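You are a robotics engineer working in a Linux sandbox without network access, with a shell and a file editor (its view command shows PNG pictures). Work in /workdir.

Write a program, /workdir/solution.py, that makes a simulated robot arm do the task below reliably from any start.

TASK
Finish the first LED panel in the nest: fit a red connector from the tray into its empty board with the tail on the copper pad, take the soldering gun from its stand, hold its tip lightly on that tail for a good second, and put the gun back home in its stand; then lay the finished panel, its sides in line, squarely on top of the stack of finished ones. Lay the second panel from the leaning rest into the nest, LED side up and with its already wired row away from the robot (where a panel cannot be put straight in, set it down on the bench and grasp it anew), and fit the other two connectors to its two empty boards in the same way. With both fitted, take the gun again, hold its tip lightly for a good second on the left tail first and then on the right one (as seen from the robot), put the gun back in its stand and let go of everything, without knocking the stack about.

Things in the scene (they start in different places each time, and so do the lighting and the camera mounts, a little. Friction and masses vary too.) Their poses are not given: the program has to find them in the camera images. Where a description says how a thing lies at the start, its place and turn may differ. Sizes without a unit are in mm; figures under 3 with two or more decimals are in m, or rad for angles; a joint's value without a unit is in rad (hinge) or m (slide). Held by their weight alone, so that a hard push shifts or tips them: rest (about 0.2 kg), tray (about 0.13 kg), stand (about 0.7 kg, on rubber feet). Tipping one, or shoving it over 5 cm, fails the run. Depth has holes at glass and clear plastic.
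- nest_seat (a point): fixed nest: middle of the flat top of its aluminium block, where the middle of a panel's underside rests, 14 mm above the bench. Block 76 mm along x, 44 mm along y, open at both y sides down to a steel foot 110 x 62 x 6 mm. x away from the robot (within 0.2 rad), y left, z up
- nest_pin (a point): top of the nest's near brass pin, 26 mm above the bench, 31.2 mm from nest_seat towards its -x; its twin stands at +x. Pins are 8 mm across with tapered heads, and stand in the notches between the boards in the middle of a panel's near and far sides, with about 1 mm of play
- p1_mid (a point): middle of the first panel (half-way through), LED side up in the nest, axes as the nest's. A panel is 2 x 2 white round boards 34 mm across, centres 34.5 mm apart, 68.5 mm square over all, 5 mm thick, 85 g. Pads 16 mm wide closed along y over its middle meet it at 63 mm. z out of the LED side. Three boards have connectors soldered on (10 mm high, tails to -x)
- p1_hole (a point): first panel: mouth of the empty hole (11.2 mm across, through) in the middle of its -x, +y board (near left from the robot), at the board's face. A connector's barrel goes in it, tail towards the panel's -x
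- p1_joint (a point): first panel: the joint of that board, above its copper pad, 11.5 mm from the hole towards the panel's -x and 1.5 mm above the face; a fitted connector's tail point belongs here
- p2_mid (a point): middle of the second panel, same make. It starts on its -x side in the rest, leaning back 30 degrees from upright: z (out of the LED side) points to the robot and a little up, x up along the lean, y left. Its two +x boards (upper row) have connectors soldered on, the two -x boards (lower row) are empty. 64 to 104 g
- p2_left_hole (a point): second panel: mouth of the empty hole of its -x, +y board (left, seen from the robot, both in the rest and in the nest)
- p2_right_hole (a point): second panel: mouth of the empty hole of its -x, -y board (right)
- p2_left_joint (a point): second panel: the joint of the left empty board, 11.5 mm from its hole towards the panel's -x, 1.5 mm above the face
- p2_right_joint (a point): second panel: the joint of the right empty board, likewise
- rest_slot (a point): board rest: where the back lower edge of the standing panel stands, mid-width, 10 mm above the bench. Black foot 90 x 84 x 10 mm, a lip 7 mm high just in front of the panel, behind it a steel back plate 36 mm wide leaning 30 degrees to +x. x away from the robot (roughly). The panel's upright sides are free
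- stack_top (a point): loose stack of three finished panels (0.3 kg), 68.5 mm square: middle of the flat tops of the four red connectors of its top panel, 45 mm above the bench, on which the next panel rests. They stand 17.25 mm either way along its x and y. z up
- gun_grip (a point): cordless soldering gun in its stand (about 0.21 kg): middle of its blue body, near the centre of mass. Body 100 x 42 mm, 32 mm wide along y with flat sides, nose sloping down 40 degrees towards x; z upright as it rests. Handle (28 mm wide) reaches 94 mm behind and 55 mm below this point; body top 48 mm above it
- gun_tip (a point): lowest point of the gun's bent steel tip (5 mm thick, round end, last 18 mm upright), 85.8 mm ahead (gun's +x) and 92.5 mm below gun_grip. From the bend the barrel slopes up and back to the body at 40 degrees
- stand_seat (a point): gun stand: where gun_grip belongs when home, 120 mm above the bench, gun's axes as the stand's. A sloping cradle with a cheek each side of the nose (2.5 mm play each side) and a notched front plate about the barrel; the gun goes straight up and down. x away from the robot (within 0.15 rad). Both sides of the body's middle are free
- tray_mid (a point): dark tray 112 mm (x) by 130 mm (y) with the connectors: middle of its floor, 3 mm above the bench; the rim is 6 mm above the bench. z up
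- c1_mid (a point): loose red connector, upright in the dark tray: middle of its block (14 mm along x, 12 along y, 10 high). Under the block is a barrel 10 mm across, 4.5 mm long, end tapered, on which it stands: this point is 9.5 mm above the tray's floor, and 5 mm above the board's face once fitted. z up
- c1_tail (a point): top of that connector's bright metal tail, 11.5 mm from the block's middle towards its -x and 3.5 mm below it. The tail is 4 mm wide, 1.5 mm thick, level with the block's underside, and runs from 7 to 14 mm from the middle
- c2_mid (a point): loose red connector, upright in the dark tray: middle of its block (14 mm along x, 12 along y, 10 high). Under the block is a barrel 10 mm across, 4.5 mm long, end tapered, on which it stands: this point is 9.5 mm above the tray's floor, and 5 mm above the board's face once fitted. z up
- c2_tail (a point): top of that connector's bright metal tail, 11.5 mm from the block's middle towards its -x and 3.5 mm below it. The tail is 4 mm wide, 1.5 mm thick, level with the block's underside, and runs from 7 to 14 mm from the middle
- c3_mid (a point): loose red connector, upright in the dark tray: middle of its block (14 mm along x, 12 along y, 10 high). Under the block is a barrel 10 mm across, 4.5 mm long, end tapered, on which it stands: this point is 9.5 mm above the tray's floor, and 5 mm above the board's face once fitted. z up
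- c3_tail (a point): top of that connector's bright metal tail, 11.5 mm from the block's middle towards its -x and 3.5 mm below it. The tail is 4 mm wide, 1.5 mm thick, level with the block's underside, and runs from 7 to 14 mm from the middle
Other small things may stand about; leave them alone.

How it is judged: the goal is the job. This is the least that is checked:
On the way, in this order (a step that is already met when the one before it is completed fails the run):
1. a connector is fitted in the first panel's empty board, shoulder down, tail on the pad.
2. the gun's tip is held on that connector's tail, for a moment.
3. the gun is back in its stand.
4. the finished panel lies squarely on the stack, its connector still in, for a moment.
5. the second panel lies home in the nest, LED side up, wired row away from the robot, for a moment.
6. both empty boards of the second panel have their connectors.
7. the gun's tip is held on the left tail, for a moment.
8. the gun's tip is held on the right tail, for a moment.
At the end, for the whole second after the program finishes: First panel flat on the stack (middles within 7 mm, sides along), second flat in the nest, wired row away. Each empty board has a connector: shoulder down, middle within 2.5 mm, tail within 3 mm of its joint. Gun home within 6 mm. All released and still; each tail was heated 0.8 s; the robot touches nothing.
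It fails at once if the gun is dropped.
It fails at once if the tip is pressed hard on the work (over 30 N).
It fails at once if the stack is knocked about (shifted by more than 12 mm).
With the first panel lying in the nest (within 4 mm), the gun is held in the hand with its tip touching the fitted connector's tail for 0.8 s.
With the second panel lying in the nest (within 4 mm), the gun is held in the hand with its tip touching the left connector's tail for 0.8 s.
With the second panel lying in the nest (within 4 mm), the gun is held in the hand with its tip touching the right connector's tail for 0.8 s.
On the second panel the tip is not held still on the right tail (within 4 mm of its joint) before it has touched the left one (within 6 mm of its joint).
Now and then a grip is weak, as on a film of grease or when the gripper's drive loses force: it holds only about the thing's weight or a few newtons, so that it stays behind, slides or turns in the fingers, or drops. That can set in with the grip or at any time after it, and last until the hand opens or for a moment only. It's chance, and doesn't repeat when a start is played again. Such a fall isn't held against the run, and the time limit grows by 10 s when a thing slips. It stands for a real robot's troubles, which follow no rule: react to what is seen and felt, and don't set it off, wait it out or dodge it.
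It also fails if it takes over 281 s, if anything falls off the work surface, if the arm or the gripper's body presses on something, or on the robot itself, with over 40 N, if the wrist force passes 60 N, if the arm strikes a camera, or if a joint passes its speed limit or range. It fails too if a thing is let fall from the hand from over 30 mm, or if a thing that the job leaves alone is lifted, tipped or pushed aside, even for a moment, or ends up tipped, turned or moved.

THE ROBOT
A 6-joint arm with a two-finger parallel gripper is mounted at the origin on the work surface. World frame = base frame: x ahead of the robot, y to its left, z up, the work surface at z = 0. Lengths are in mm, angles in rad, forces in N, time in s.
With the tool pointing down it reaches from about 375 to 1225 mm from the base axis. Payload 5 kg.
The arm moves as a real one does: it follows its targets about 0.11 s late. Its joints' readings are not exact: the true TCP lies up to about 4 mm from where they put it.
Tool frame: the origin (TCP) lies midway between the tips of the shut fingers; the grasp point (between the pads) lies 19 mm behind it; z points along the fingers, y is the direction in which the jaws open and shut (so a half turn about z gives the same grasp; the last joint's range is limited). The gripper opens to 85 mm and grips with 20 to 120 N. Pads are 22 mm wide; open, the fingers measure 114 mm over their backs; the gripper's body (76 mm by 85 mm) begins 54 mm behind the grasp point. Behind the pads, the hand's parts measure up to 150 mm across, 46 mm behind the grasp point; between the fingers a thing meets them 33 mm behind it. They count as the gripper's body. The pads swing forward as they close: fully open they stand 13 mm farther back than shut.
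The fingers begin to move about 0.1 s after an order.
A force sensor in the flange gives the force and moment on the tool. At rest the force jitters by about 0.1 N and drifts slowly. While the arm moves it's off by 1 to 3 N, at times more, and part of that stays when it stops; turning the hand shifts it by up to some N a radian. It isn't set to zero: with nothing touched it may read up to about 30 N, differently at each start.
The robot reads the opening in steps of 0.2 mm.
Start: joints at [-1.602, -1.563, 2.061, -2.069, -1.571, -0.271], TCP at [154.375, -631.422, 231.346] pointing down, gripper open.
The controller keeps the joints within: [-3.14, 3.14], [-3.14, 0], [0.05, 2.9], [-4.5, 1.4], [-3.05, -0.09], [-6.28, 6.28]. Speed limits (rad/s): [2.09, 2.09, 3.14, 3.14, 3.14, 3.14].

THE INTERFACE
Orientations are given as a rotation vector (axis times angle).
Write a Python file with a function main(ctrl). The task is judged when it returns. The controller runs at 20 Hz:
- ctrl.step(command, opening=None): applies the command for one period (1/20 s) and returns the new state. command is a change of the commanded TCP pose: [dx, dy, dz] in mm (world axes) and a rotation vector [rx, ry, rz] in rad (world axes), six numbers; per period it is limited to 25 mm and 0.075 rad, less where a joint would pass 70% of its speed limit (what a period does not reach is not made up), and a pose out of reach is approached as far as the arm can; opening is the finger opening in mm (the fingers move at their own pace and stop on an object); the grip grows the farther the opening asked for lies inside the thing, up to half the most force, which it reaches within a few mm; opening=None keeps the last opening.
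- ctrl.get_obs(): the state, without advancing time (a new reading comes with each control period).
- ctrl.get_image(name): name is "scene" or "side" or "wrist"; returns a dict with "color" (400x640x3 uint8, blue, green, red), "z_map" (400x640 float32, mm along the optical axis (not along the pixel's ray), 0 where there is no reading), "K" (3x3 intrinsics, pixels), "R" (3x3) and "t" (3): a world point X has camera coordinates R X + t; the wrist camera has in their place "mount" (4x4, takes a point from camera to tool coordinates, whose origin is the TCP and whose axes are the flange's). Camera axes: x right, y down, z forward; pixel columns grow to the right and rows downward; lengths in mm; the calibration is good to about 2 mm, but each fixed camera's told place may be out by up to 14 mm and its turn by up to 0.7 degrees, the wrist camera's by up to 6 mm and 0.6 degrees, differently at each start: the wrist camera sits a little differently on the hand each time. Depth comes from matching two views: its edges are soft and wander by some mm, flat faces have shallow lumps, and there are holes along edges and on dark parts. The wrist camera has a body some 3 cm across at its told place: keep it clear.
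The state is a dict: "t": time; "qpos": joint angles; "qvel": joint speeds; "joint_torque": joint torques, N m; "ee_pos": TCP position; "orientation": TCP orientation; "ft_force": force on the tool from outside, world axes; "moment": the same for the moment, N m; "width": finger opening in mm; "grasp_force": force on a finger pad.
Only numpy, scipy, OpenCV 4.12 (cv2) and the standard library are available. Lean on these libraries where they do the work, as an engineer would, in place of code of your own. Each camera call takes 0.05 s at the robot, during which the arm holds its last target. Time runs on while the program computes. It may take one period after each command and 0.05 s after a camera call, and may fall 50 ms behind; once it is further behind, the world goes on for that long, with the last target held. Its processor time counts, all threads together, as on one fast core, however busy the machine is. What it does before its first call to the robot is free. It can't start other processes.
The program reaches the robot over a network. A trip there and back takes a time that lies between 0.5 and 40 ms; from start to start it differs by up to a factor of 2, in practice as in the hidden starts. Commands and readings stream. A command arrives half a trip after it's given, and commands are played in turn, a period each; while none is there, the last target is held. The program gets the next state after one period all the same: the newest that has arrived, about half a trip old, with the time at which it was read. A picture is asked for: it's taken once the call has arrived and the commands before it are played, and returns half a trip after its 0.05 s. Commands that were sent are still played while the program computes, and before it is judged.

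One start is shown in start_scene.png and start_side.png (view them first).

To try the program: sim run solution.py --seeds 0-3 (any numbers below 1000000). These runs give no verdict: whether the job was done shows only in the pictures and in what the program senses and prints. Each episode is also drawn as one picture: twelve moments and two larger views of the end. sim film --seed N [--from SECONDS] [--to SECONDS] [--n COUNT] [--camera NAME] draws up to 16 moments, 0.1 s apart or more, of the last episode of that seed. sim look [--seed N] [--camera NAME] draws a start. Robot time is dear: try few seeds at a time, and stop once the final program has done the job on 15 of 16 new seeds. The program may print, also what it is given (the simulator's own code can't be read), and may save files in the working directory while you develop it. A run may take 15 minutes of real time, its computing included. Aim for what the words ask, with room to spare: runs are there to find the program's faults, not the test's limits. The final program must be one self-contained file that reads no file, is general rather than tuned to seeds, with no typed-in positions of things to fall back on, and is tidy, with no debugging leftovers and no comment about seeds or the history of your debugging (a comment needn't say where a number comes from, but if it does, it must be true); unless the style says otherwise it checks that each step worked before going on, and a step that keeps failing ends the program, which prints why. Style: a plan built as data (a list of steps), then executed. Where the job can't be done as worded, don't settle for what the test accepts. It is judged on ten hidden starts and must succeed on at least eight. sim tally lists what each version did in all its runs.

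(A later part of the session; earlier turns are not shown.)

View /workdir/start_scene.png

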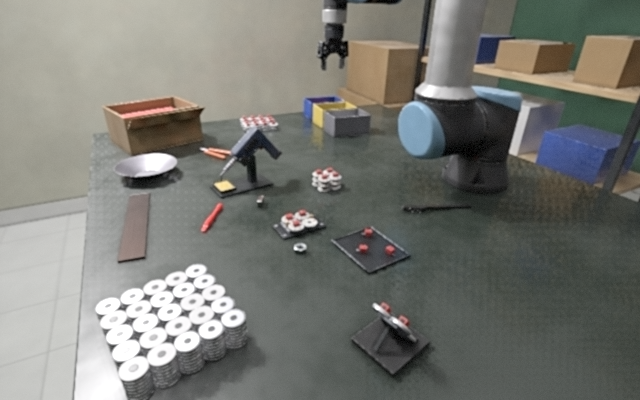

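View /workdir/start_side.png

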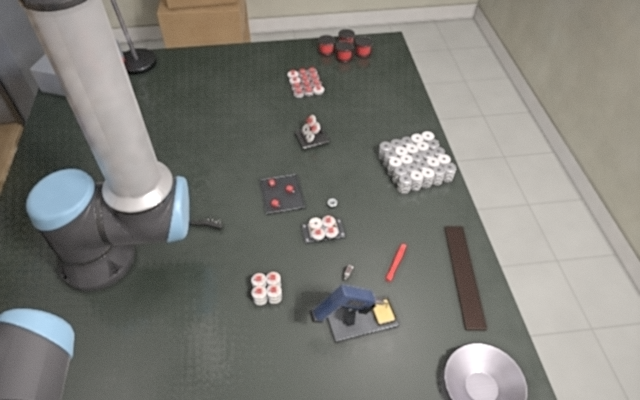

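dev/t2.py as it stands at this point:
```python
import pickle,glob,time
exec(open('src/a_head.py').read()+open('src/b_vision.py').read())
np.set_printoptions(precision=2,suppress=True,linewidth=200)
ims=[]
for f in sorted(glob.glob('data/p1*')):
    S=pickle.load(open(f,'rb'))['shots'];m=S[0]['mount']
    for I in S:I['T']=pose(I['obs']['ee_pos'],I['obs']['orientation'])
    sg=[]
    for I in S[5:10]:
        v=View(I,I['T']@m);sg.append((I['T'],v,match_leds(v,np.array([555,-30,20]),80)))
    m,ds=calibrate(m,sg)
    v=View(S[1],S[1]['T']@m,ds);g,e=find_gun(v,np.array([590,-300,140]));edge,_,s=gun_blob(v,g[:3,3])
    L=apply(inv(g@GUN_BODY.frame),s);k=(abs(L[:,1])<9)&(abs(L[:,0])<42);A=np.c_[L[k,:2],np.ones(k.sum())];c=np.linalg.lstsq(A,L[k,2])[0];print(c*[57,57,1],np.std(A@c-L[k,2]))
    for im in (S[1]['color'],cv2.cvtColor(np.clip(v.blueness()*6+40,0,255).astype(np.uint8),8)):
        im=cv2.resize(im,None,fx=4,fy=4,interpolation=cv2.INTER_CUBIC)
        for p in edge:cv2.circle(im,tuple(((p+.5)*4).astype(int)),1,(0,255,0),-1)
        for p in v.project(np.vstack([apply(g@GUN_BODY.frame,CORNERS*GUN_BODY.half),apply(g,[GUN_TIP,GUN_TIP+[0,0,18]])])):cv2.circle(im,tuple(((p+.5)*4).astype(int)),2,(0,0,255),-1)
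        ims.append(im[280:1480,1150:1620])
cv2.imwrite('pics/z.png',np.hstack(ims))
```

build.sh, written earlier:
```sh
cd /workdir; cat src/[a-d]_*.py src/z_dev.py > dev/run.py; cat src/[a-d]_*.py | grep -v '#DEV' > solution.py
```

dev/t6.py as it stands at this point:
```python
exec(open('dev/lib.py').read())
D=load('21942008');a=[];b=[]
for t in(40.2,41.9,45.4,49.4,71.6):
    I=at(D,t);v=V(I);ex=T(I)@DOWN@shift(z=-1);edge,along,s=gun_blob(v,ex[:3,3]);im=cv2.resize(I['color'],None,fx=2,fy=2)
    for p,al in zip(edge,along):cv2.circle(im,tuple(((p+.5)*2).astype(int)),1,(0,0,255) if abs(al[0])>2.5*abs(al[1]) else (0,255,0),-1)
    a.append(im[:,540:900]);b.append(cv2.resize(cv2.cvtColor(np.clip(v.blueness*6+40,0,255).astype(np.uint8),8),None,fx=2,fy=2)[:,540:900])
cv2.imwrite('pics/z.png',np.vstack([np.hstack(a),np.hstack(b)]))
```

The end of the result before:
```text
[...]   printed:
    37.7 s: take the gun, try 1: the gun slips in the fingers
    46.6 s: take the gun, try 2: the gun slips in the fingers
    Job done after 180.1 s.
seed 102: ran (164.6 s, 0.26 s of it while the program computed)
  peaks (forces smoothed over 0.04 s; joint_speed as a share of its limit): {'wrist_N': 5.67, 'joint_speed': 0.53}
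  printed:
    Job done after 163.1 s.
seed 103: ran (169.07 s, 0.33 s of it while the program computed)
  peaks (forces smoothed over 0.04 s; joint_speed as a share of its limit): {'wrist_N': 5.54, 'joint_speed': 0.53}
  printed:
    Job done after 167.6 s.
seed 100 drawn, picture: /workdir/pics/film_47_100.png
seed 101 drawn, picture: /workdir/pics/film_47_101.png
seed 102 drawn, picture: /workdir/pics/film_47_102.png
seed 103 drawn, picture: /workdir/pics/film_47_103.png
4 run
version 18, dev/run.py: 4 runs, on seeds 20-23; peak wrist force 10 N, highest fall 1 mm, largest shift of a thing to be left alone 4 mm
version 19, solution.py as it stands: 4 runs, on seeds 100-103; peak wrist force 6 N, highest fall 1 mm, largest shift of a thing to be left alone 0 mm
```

```bash
cd /workdir && cat > dev/ends.py <<'E'
import cv2,sys,numpy as np,re
fs=re.findall(r'picture: (\S+)',open(sys.argv[1]).read())
ims=[cv2.imread(f)[675:] for f in fs]
out=[]
for f,i in zip(fs,ims):
    a=cv2.resize(i[30:310,170:430],None,fx=450/280,fy=450/280,interpolation=cv2.INTER_CUBIC)[:450]
    b=cv2.resize(i[190:450,780:1060],(485,450),interpolation=cv2.INTER_CUBIC)
    o=np.hstack([a,b]);cv2.putText(o,f.split('_')[-1][:-4],(5,25),0,.8,(0,255,255),2);out.append(o)
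if len(out)%2: out.append(0*out[0])
cv2.imwrite('pics/ends.png',np.vstack([np.hstack(out[i:i+2]) for i in range(0,len(out),2)]))
E
python3 dev/ends.py logs/f1.txt; p=$(sim film --seed 101 --from 35.5 --to 58 --n 16 --camera wrist | awk '{print $2}'); cp $p pics/z.png
```

View /workdir/pics/ends.png

View /workdir/pics/z.png

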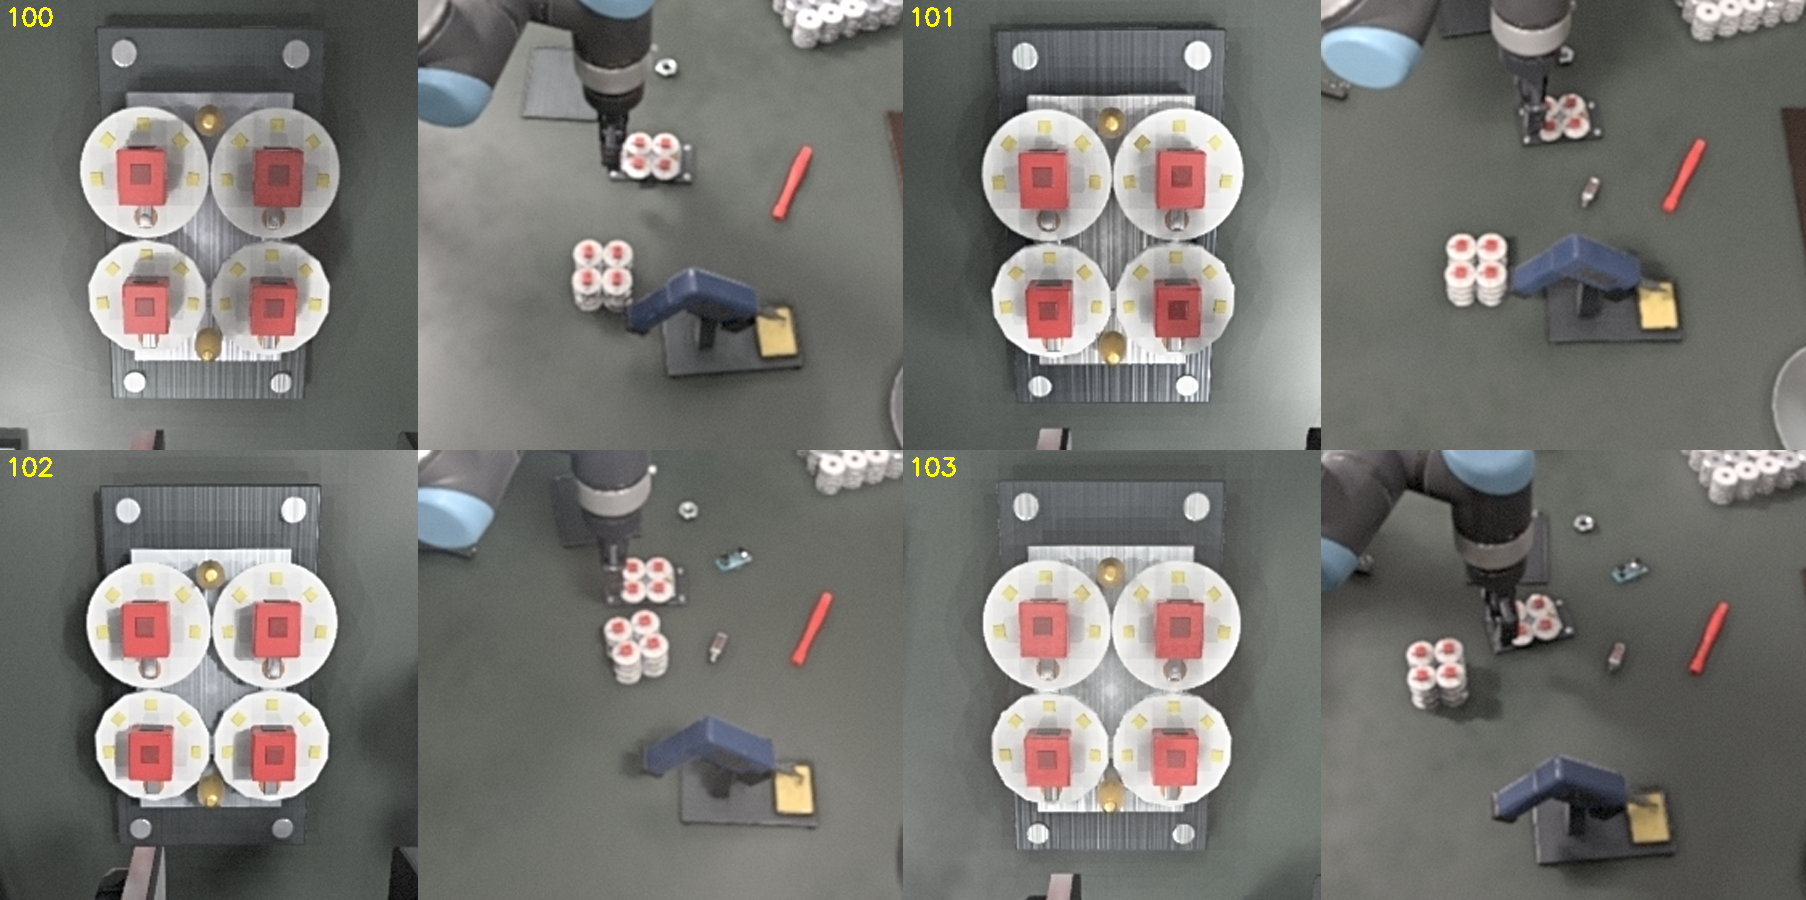

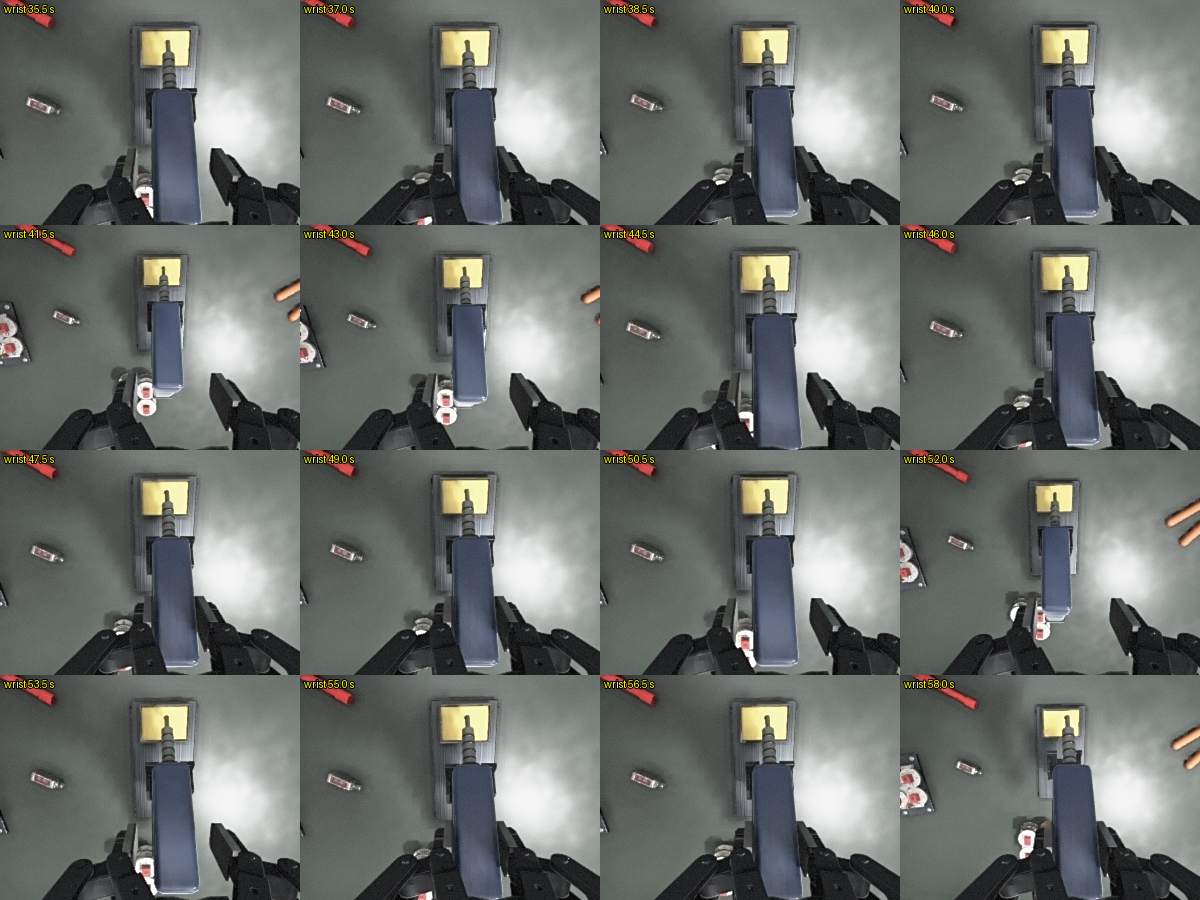

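```bash
cd /workdir && sim run solution.py --seeds 104-107 > logs/f2.txt 2>&1; grep -v ": done" logs/f2.txt | cut -c1-200; sim tally | tail -1; python3 dev/ends.py logs/f2.txt
```

View /workdir/pics/ends.png

```text
seed 104: ran (191.81 s, 0.99 s of it while the program computed)
  peaks (forces smoothed over 0.04 s; joint_speed as a share of its limit): {'wrist_N': 5.04, 'joint_speed': 0.54}
  printed:
    30.7 s: fit the first panel's connector, try 1: the connector does not go into the hole
    Job done after 190.4 s.
seed 105: ran (168.67 s, 0.57 s of it while the program computed)
  peaks (forces smoothed over 0.04 s; joint_speed as a share of its limit): {'wrist_N': 4.89, 'joint_speed': 0.54}
  printed:
    Job done after 167.2 s.
seed 106: ran (157.5 s)
  peaks (forces smoothed over 0.04 s; joint_speed as a share of its limit): {'wrist_N': 4.58, 'joint_speed': 0.53}
  printed:
    39.5 s: take the gun, try 1: the gun slips in the fingers
    124.3 s: fit the right connector, try 1: the connector is not seen
    132.4 s: fit the right connector, try 2: the connector is not seen
    139.9 s: fit the right connector, try 3: the connector is not seen
    148.0 s: fit the right connector, try 4: the connector is not seen
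    156.1 s: fit the right connector, try 5: the connector is not seen
    Stopped: could not fit the right connector.
seed 107: ran (164.93 s, 0.38 s of it while the program computed)
  peaks (forces smoothed over 0.04 s; joint_speed as a share of its limit): {'wrist_N': 5.15, 'joint_speed': 0.54}
  printed:
    Job done after 163.5 s.
seed 104 drawn, picture: /workdir/pics/film_51_104.png
seed 105 drawn, picture: /workdir/pics/film_51_105.png
seed 106 drawn, picture: /workdir/pics/film_51_106.png
seed 107 drawn, picture: /workdir/pics/film_51_107.png
4 run
version 19, solution.py as it stands: 8 runs, on seeds 100-107; peak wrist force 6 N, highest fall 1 mm, largest shift of a thing to be left alone 0 mm
```

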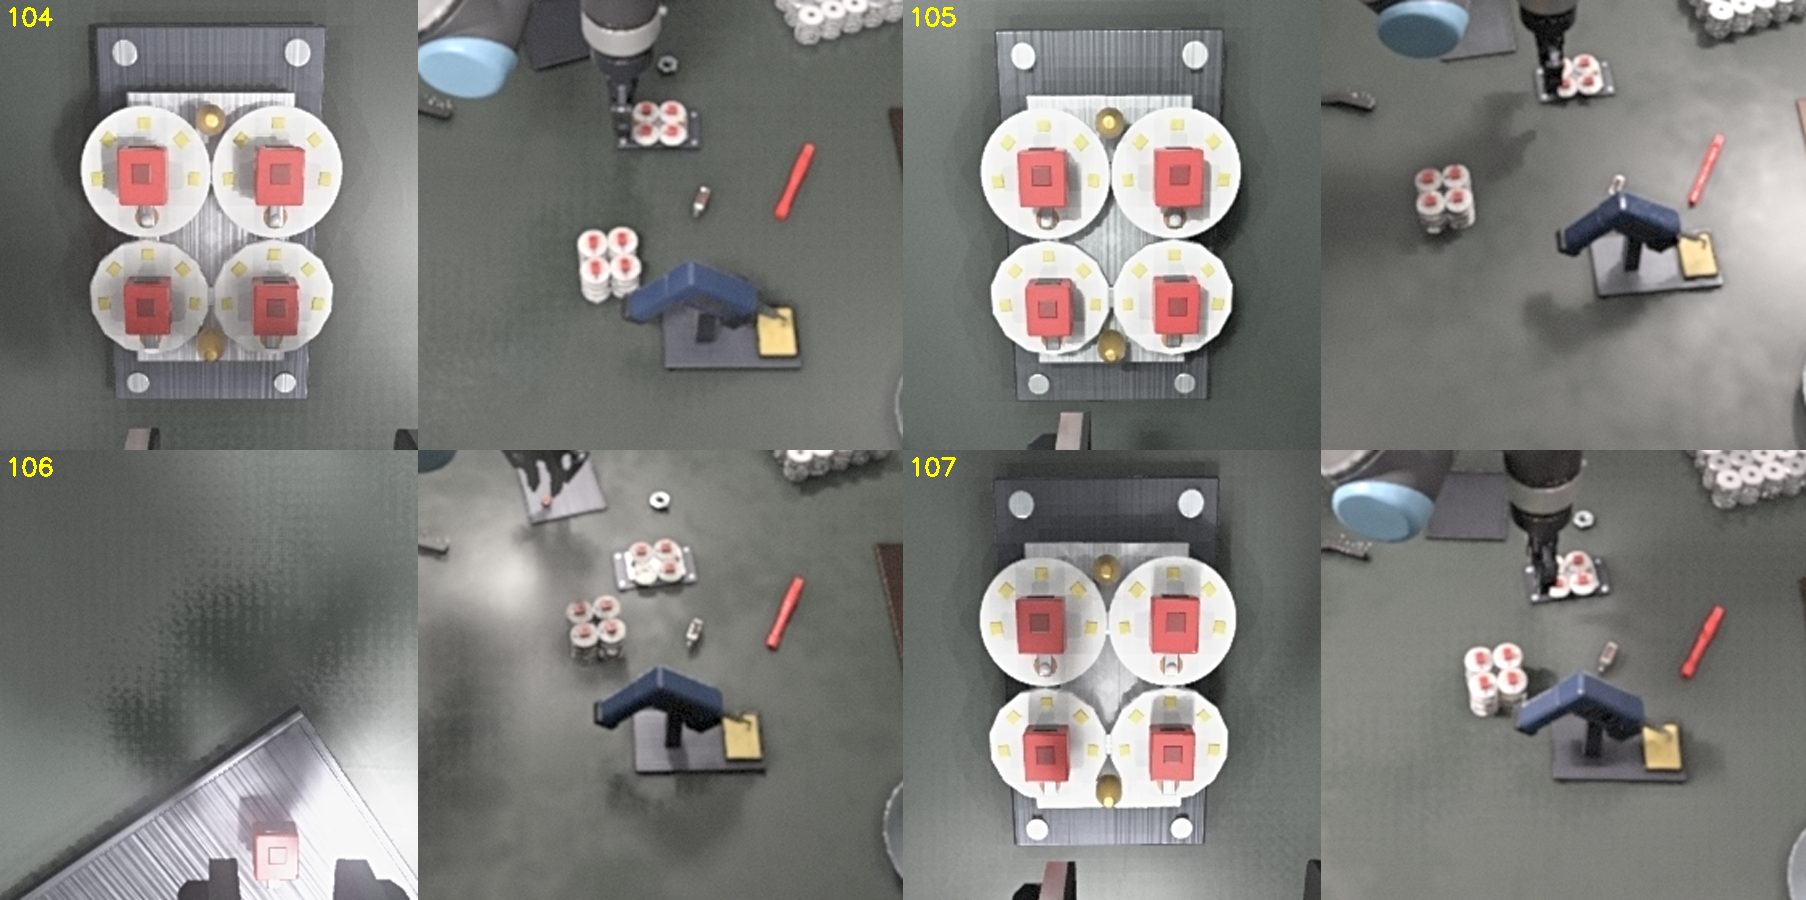

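```bash
cd /workdir && p=$(sim film --seed 104 --from 18 --to 33 --n 16 --camera wrist | awk '{print $2}'); cp $p pics/z.png; grep -A8 "seed 104" logs/f2.txt | head -12; cat src/z_dev.py; cat build.sh
```

View /workdir/pics/z.png

```text
seed 104: ran (191.81 s, 0.99 s of it while the program computed)
  peaks (forces smoothed over 0.04 s; joint_speed as a share of its limit): {'wrist_N': 5.04, 'joint_speed': 0.54}
  printed:
    0.0 s: survey the bench: done
    2.9 s: find the gun: done
    16.9 s: calibrate the wrist camera on the first panel: done
    30.7 s: fit the first panel's connector, try 1: the connector does not go into the hole
    52.2 s: fit the first panel's connector: done
    54.8 s: note the gun's home: done
--
seed 104 drawn, picture: /workdir/pics/film_51_104.png
seed 105 drawn, picture: /workdir/pics/film_51_105.png


_main = main
def main(ctrl):
    import pickle, time, traceback, os
    np.set_printoptions(precision=2, suppress=True, linewidth=220, legacy='1.25')
    class W:
        log=[]; shots=[]
        def step(s,c,opening=None):
            o=ctrl.step(c,opening); s.log.append(dict(o,op=J[0].arm.opening)); return o
        def get_obs(s): return ctrl.get_obs()
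        def get_image(s,n):
            I=ctrl.get_image(n); s.shots.append(dict(I,name=n,obs=s.log[-1] if s.log else ctrl.get_obs(),cal=(J[0].mount,J[0].depth_scale) if J and hasattr(J[0],'depth_scale') else None)); return I
    J=[]; init=Job.__init__
    def wrap(self,c): J.append(self); init(self,c)
    Job.__init__=wrap
    w=W()
    try: _main(w)
    except Exception: print(traceback.format_exc())
    finally:
        f='/workdir/data/r_%d'%(time.time()*100%1e8); print('saved',f); os.mkdir(f)
        L=w.log; weak=[]
        for a,b,c in zip(L,L[4:],L[14:]):
            if a['grasp_force']>25 and b['grasp_force']<15 and c['width']<a['width']+6.5 and b['op']==a['op'] and (not weak or b['t']>weak[-1][0]+1): weak.append((round(b['t'],1),round(b['grasp_force'],1)))
        print('GRIPLOSS',weak)
        pickle.dump(w.log,open(f+'/log.pkl','wb'))
        for i in range(0,len(w.shots),20): pickle.dump(w.shots[i:i+20],open(f+'/s%03d.pkl'%i,'wb'))
cd /workdir; cat src/[a-d]_*.py src/z_dev.py > dev/run.py; cat src/[a-d]_*.py | grep -v '#DEV' > solution.py
```

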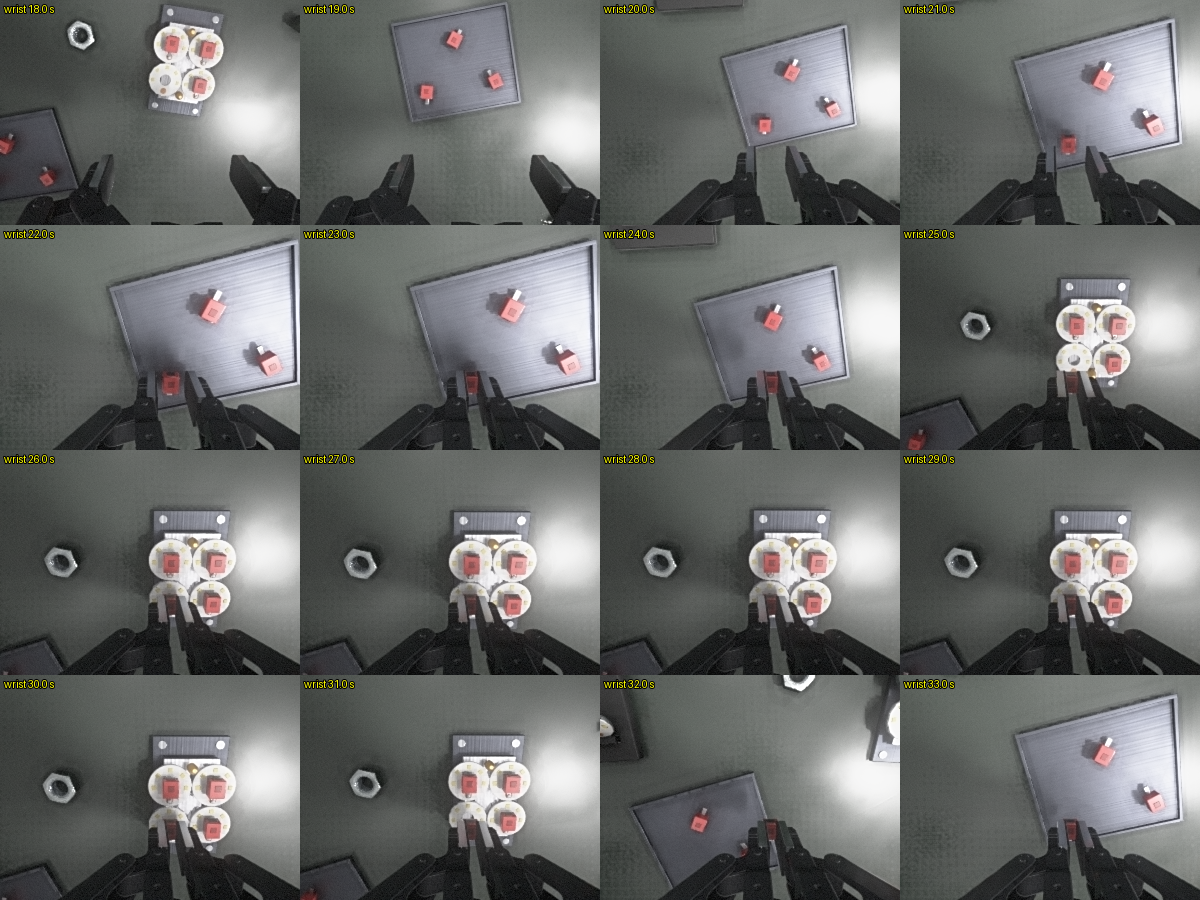

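```bash
cd /workdir && (cat src/[a-d]_*.py; cat <<'E'

PLAN = PLAN[:4]; SIDESTEPS=(0,)
E
cat src/z_dev.py) > dev/pA.py
(cat src/[a-d]_*.py; cat <<'E'

def sweep(job):
    view = job.look_at(job.places["tray"][0], 85, lean=-0.2)
    cs=[find_connector(view,m,s)[0] for m,s in red_blobs(view)]
    cs=[c for c in cs if abs(c[2,3]-13.5)<2]
    job.arm.tick(opening=24)
    worst=None
    for c in cs:
        job.travel(shift(z=25) @ c @ CONNECTOR_GRASP); v=job.look()
        g=v.sample(v.color[...,1],apply(c,[(-4,0,5)]))[0]; job.log(P(c),g)
        if worst is None or g>worst[0]: worst=(g,c)
    c=worst[1]
    for x,y in ((0,0),(-10,0),(-20,0),(-30,0),(-45,0),(-60,0),(-75,0),(0,60),(0,45),(0,30),(0,15),(0,-15),(0,-30),(0,-45),(0,-60)):
        job.arm.move(c @ shift(x,y,25) @ CONNECTOR_GRASP); v=job.look()
        s=connector_near(v,c)
        job.log(x,y,None if s is None else P(inv(c)@s),[round(v.sample(v.color[...,k],apply(c,[(-4,0,5)]))[0]) for k in range(3)])
PLAN = PLAN[:3]+[Step("sweep",sweep)]; SIDESTEPS=(0,)
E
cat src/z_dev.py) > dev/pB.py
sim run dev/pA.py --seeds 104 > logs/a.txt 2>&1 & sim run dev/pB.py --seeds 106 > logs/b.txt 2>&1; wait; cat logs/a.txt logs/b.txt | cut -c1-180
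```

```text
seed 104: ran (31.32 s, 0.07 s of it while the program computed)
  peaks (forces smoothed over 0.04 s; joint_speed as a share of its limit): {'wrist_N': 2.62, 'joint_speed': 0.54}
  printed:
    0.0 s: survey the bench: done
       2.9 [85.5 0N] gun [611.2, -299.7, 123.9, 0.1, -1.0, -8.1]
    2.9 s: find the gun: done
      16.9 [85.5 0N] mount [82.6, -15.7, -140.6, -14.1, -14.4, 89.1] 0.9984 [19, 19, 20, 20, 20, 20, 20] [606.2, -1.7, 17.6, 0.0, 0.0, -8.7]
    16.9 s: calibrate the wrist camera on the first panel: done
      17.0 [85.5 0N] panel [606.2, -1.7, 17.6, -0.1, -0.3, -8.7]
      18.9 [85.5 0N] tray [459.8, 234.1, 14.0, 0.0, 0.0, -4.6] 0.37 5.1
      20.8 [24.0 0N] close [-0.0, -0.0, -0.3, 0.0, 0.0, 0.8]
      25.5 [9.3 59N] held [0.9, -0.0, -0.2, 0.0, -0.2, -0.0]
      27.9 [9.3 59N] set_down True 0.56
      29.9 [19.1 0N] panel [606.2, -1.7, 17.6, -0.2, -0.2, -8.7]
      29.9 [19.1 0N]   fitted (-17.25, 17.25) [-0.1, 0.1, 0.2, 0.0, 0.0, 0.2] 0.37
    29.9 s: fit the first panel's connector: done
    Job done after 29.9 s.
    saved /workdir/data/r_22491599
    GRIPLOSS []
seed 104 drawn, picture: /workdir/pics/film_52_104.png
1 run
seed 106: ran (37.38 s, 0.12 s of it while the program computed)
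  peaks (forces smoothed over 0.04 s; joint_speed as a share of its limit): {'wrist_N': 1.68, 'joint_speed': 0.53}
  printed:
    0.0 s: survey the bench: done
       2.8 [85.5 0N] gun [589.4, -270.0, 124.7, 0.2, -0.8, -7.8]
    2.8 s: find the gun: done
      17.2 [85.5 0N] mount [78.9, -19.6, -140.2, -14.4, -13.8, 89.0] 0.9997 [20, 19, 20, 20, 19, 20, 20] [609.1, -10.2, 17.5, 0.0, 0.0, -0.9]
    17.2 s: calibrate the wrist camera on the first panel: done
      21.7 [24.0 0N] [522.1, 168.3, 14.1, 0.0, 0.0, -73.8] 210.05234
      23.1 [24.0 0N] [471.6, 122.2, 14.1, -0.0, -0.0, -118.5] 233.6462
      25.2 [24.0 0N] [469.4, 192.2, 13.8, 0.0, 0.0, 147.9] 95.9945
          misfit 1.0254276934255986
      27.2 [24.0 0N] 0 0 None [236, 234, 247]
          misfit 0.9281388718821332
      27.8 [24.0 0N] -10 0 [3.2, 0.1, -0.5, 0.0, 0.0, 5.9] [232, 228, 247]
      28.4 [24.0 0N] -20 0 [0.3, -0.4, -0.6, 0.0, 0.0, 5.0] [176, 171, 222]
          misfit 0.7401312198136172
      28.9 [24.0 0N] -30 0 [-0.8, 0.8, -0.4, 0.0, 0.0, -89.9] [129, 124, 180]
      29.6 [24.0 0N] -45 0 [-0.1, -0.4, -0.5, 0.0, 0.0, 2.5] [104, 101, 165]
      30.2 [24.0 0N] -60 0 [-0.2, -0.4, -0.3, 0.0, 0.0, 2.0] [106, 105, 192]
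      30.8 [24.0 0N] -75 0 [-0.2, -0.4, 0.0, 0.0, 0.0, 2.5] [121, 120, 229]
          misfit 1.0295272336824848
      31.8 [24.0 0N] 0 60 None [213, 210, 246]
          misfit 1.3191907920509174
      32.4 [24.0 0N] 0 45 None [233, 231, 247]
      33.0 [24.0 0N] 0 30 None [242, 240, 248]
      33.5 [24.0 0N] 0 15 None [247, 244, 254]
          misfit 1.478035376193376
      34.3 [24.0 0N] 0 -15 None [124, 115, 117]
      34.9 [24.0 0N] 0 -30 [0.0, -0.1, -0.5, 0.0, 0.0, 3.4] [177, 175, 246]
      35.4 [24.0 0N] 0 -45 [-0.1, -0.2, -0.2, 0.0, 0.0, 2.7] [168, 166, 247]
      36.0 [24.0 0N] 0 -60 [-0.2, -0.1, -0.3, 0.0, 0.0, 3.2] [158, 157, 247]
    36.0 s: sweep: done
    Job done after 36.0 s.
    saved /workdir/data/r_22492927
    GRIPLOSS []
seed 106 drawn, picture: /workdir/pics/film_53_106.png
1 run
```

```bash
cd /workdir && cat > dev/t2.py <<'E'
exec(open('dev/lib.py').read())
D=load('22492927');c=pose((471.6,122.2,13.8),(0,0,np.radians(-116)))@shift(-.1,-.3)
ims=[]
for s in D['shots']:
    if s['obs']['t']>26:
        v=V(s);u=v.project(c[:3,3]);M=np.c_[4*np.eye(2),180-4*u]
        a=cv2.warpAffine(s['color'],M,(360,360));b=cv2.warpAffine(np.clip(v.redness*3,0,255).astype(np.uint8),M,(360,360))
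        r=v.sample(v.redness,apply(c,[(x,y,5) for x in (-5,5) for y in (-4.5,4.5)]))
        cv2.putText(a,str(r.round().astype(int)),(5,20),0,.6,(255,0,0),2)
        ims.append(np.vstack([a[:300],cv2.cvtColor(b,8)[60:300]]))
cv2.imwrite('pics/z.png',np.vstack([np.hstack(ims[i:i+5]) for i in (0,5,10)]))
E
python3 dev/t2.py
```

View /workdir/pics/z.png

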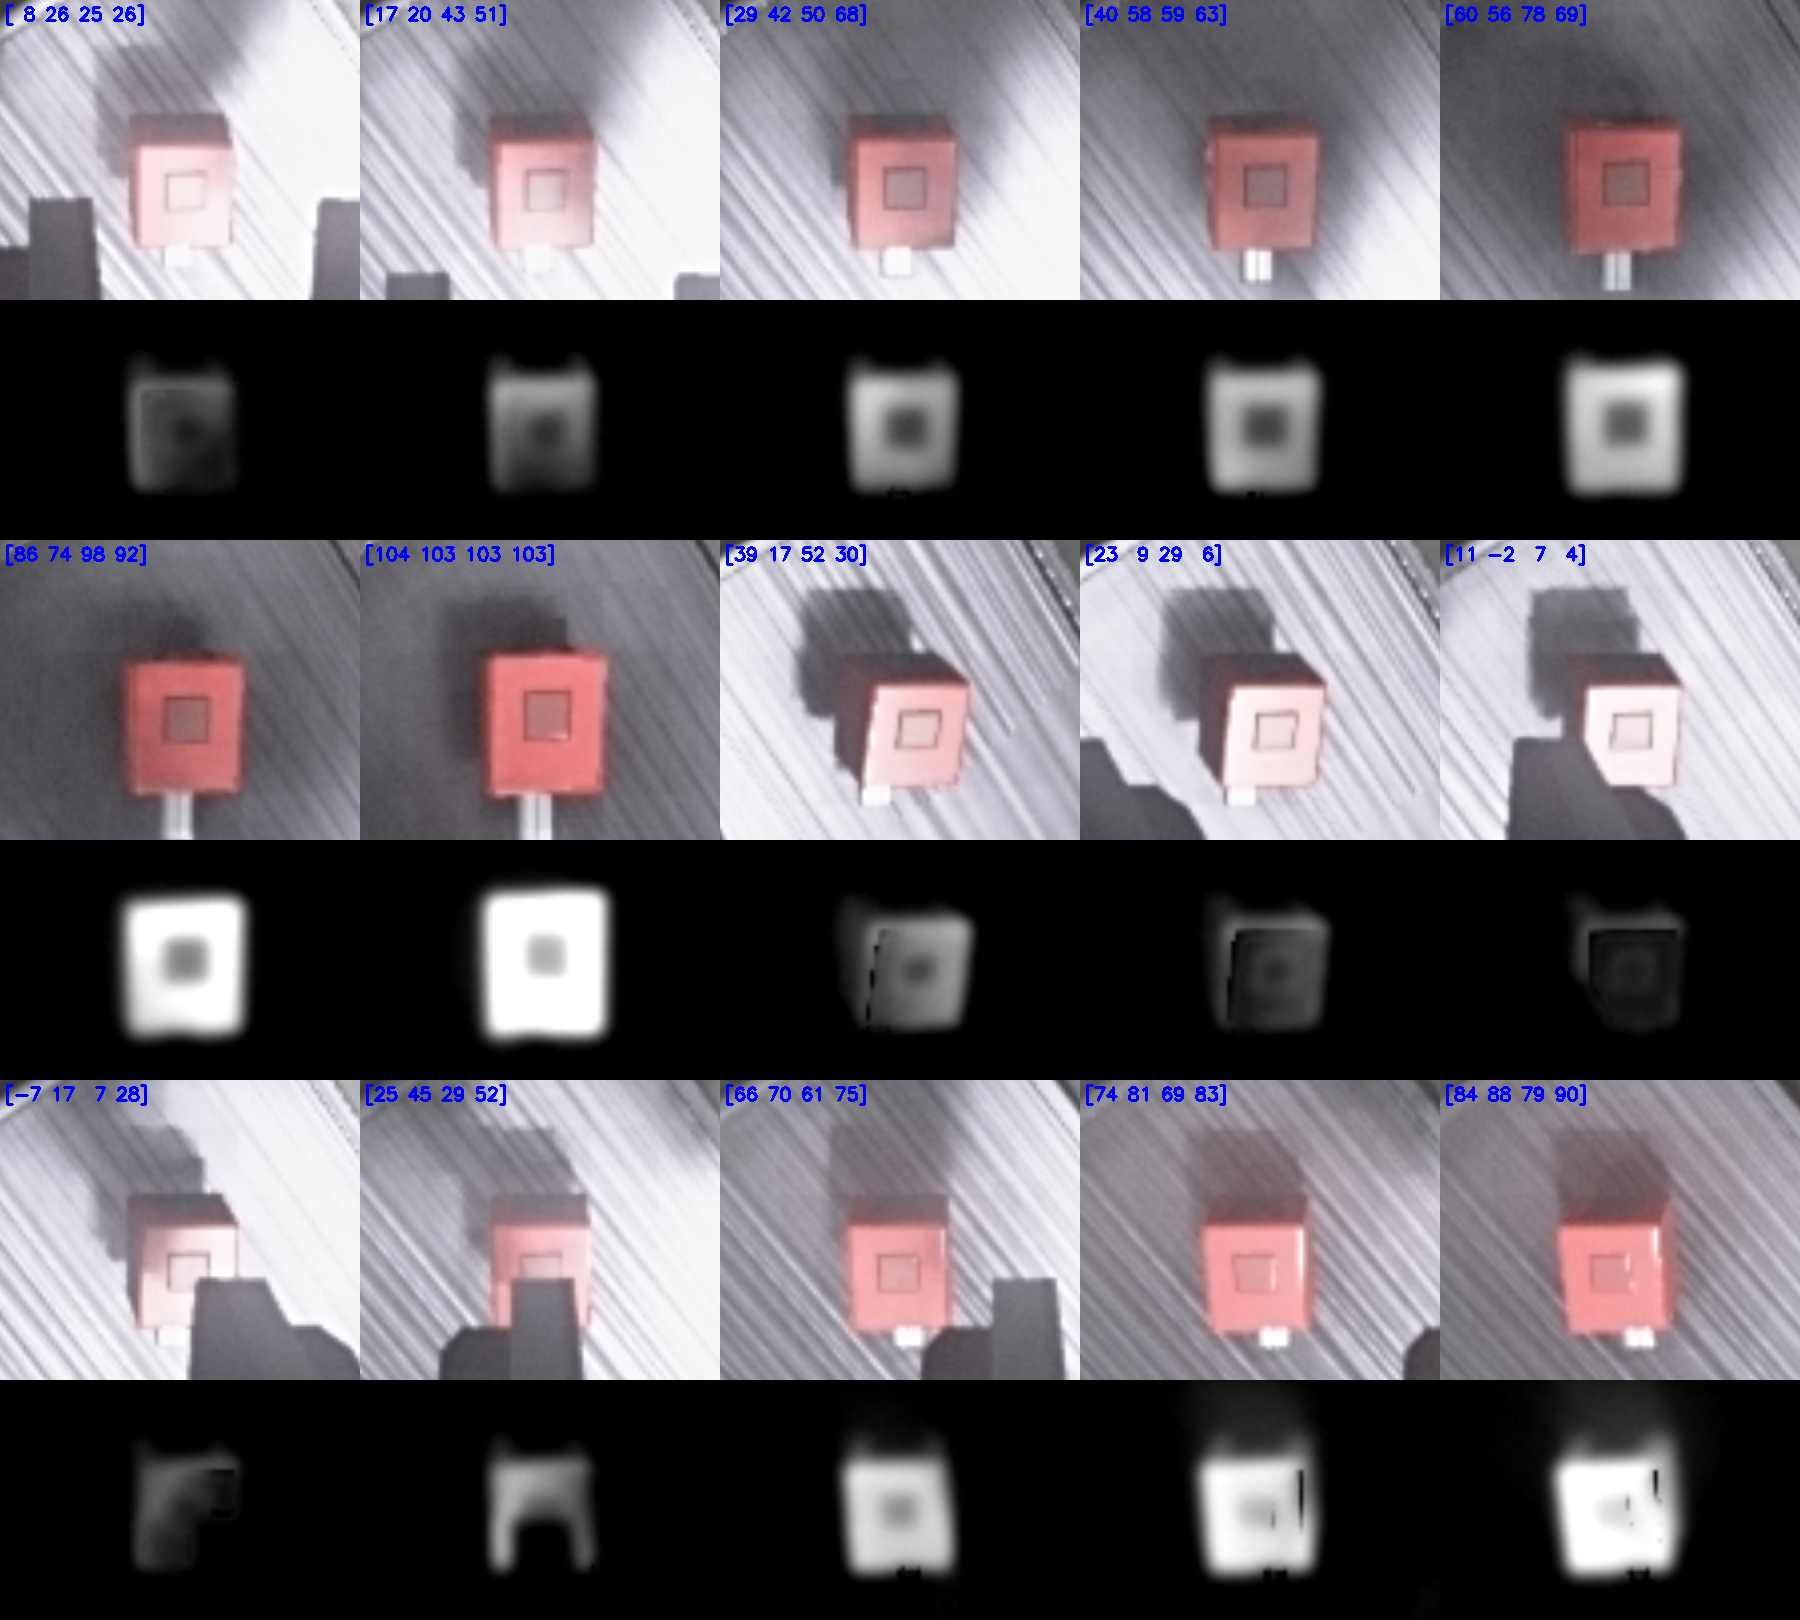

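```bash
cd /workdir && ls -t pics/part_*104* ; p=$(sim film --seed 104 --from 16 --to 31 --n 16 --camera wrist | awk '{print $2}'); echo $p; python3 - $p <<'E'
import cv2,numpy as np,sys,glob,os
fs=sorted(glob.glob('pics/part_*_104.png'),key=os.path.getmtime)
A,B=cv2.imread(fs[0]),cv2.imread(fs[-1])
def fr(I,k):
    c=I[225*(k//4):225*(k//4+1),300*(k%4):300*(k%4+1)][120:190,148:198]
    return cv2.resize((255*(c/255.)**.6).astype(np.uint8),None,fx=7,fy=7,interpolation=cv2.INTER_CUBIC)
cv2.imwrite('pics/z.png',np.vstack([np.hstack([fr(A,t-18) for t in (23,24,25,26,27)]),np.hstack([fr(B,t-16) for t in (23,24,25,26,27)]),np.hstack([fr(A,t-18) for t in (28,29,30,32,33)])]))
E
```

View /workdir/pics/z.png

```text
pics/part_9_104.png
/workdir/pics/part_10_104.png
```

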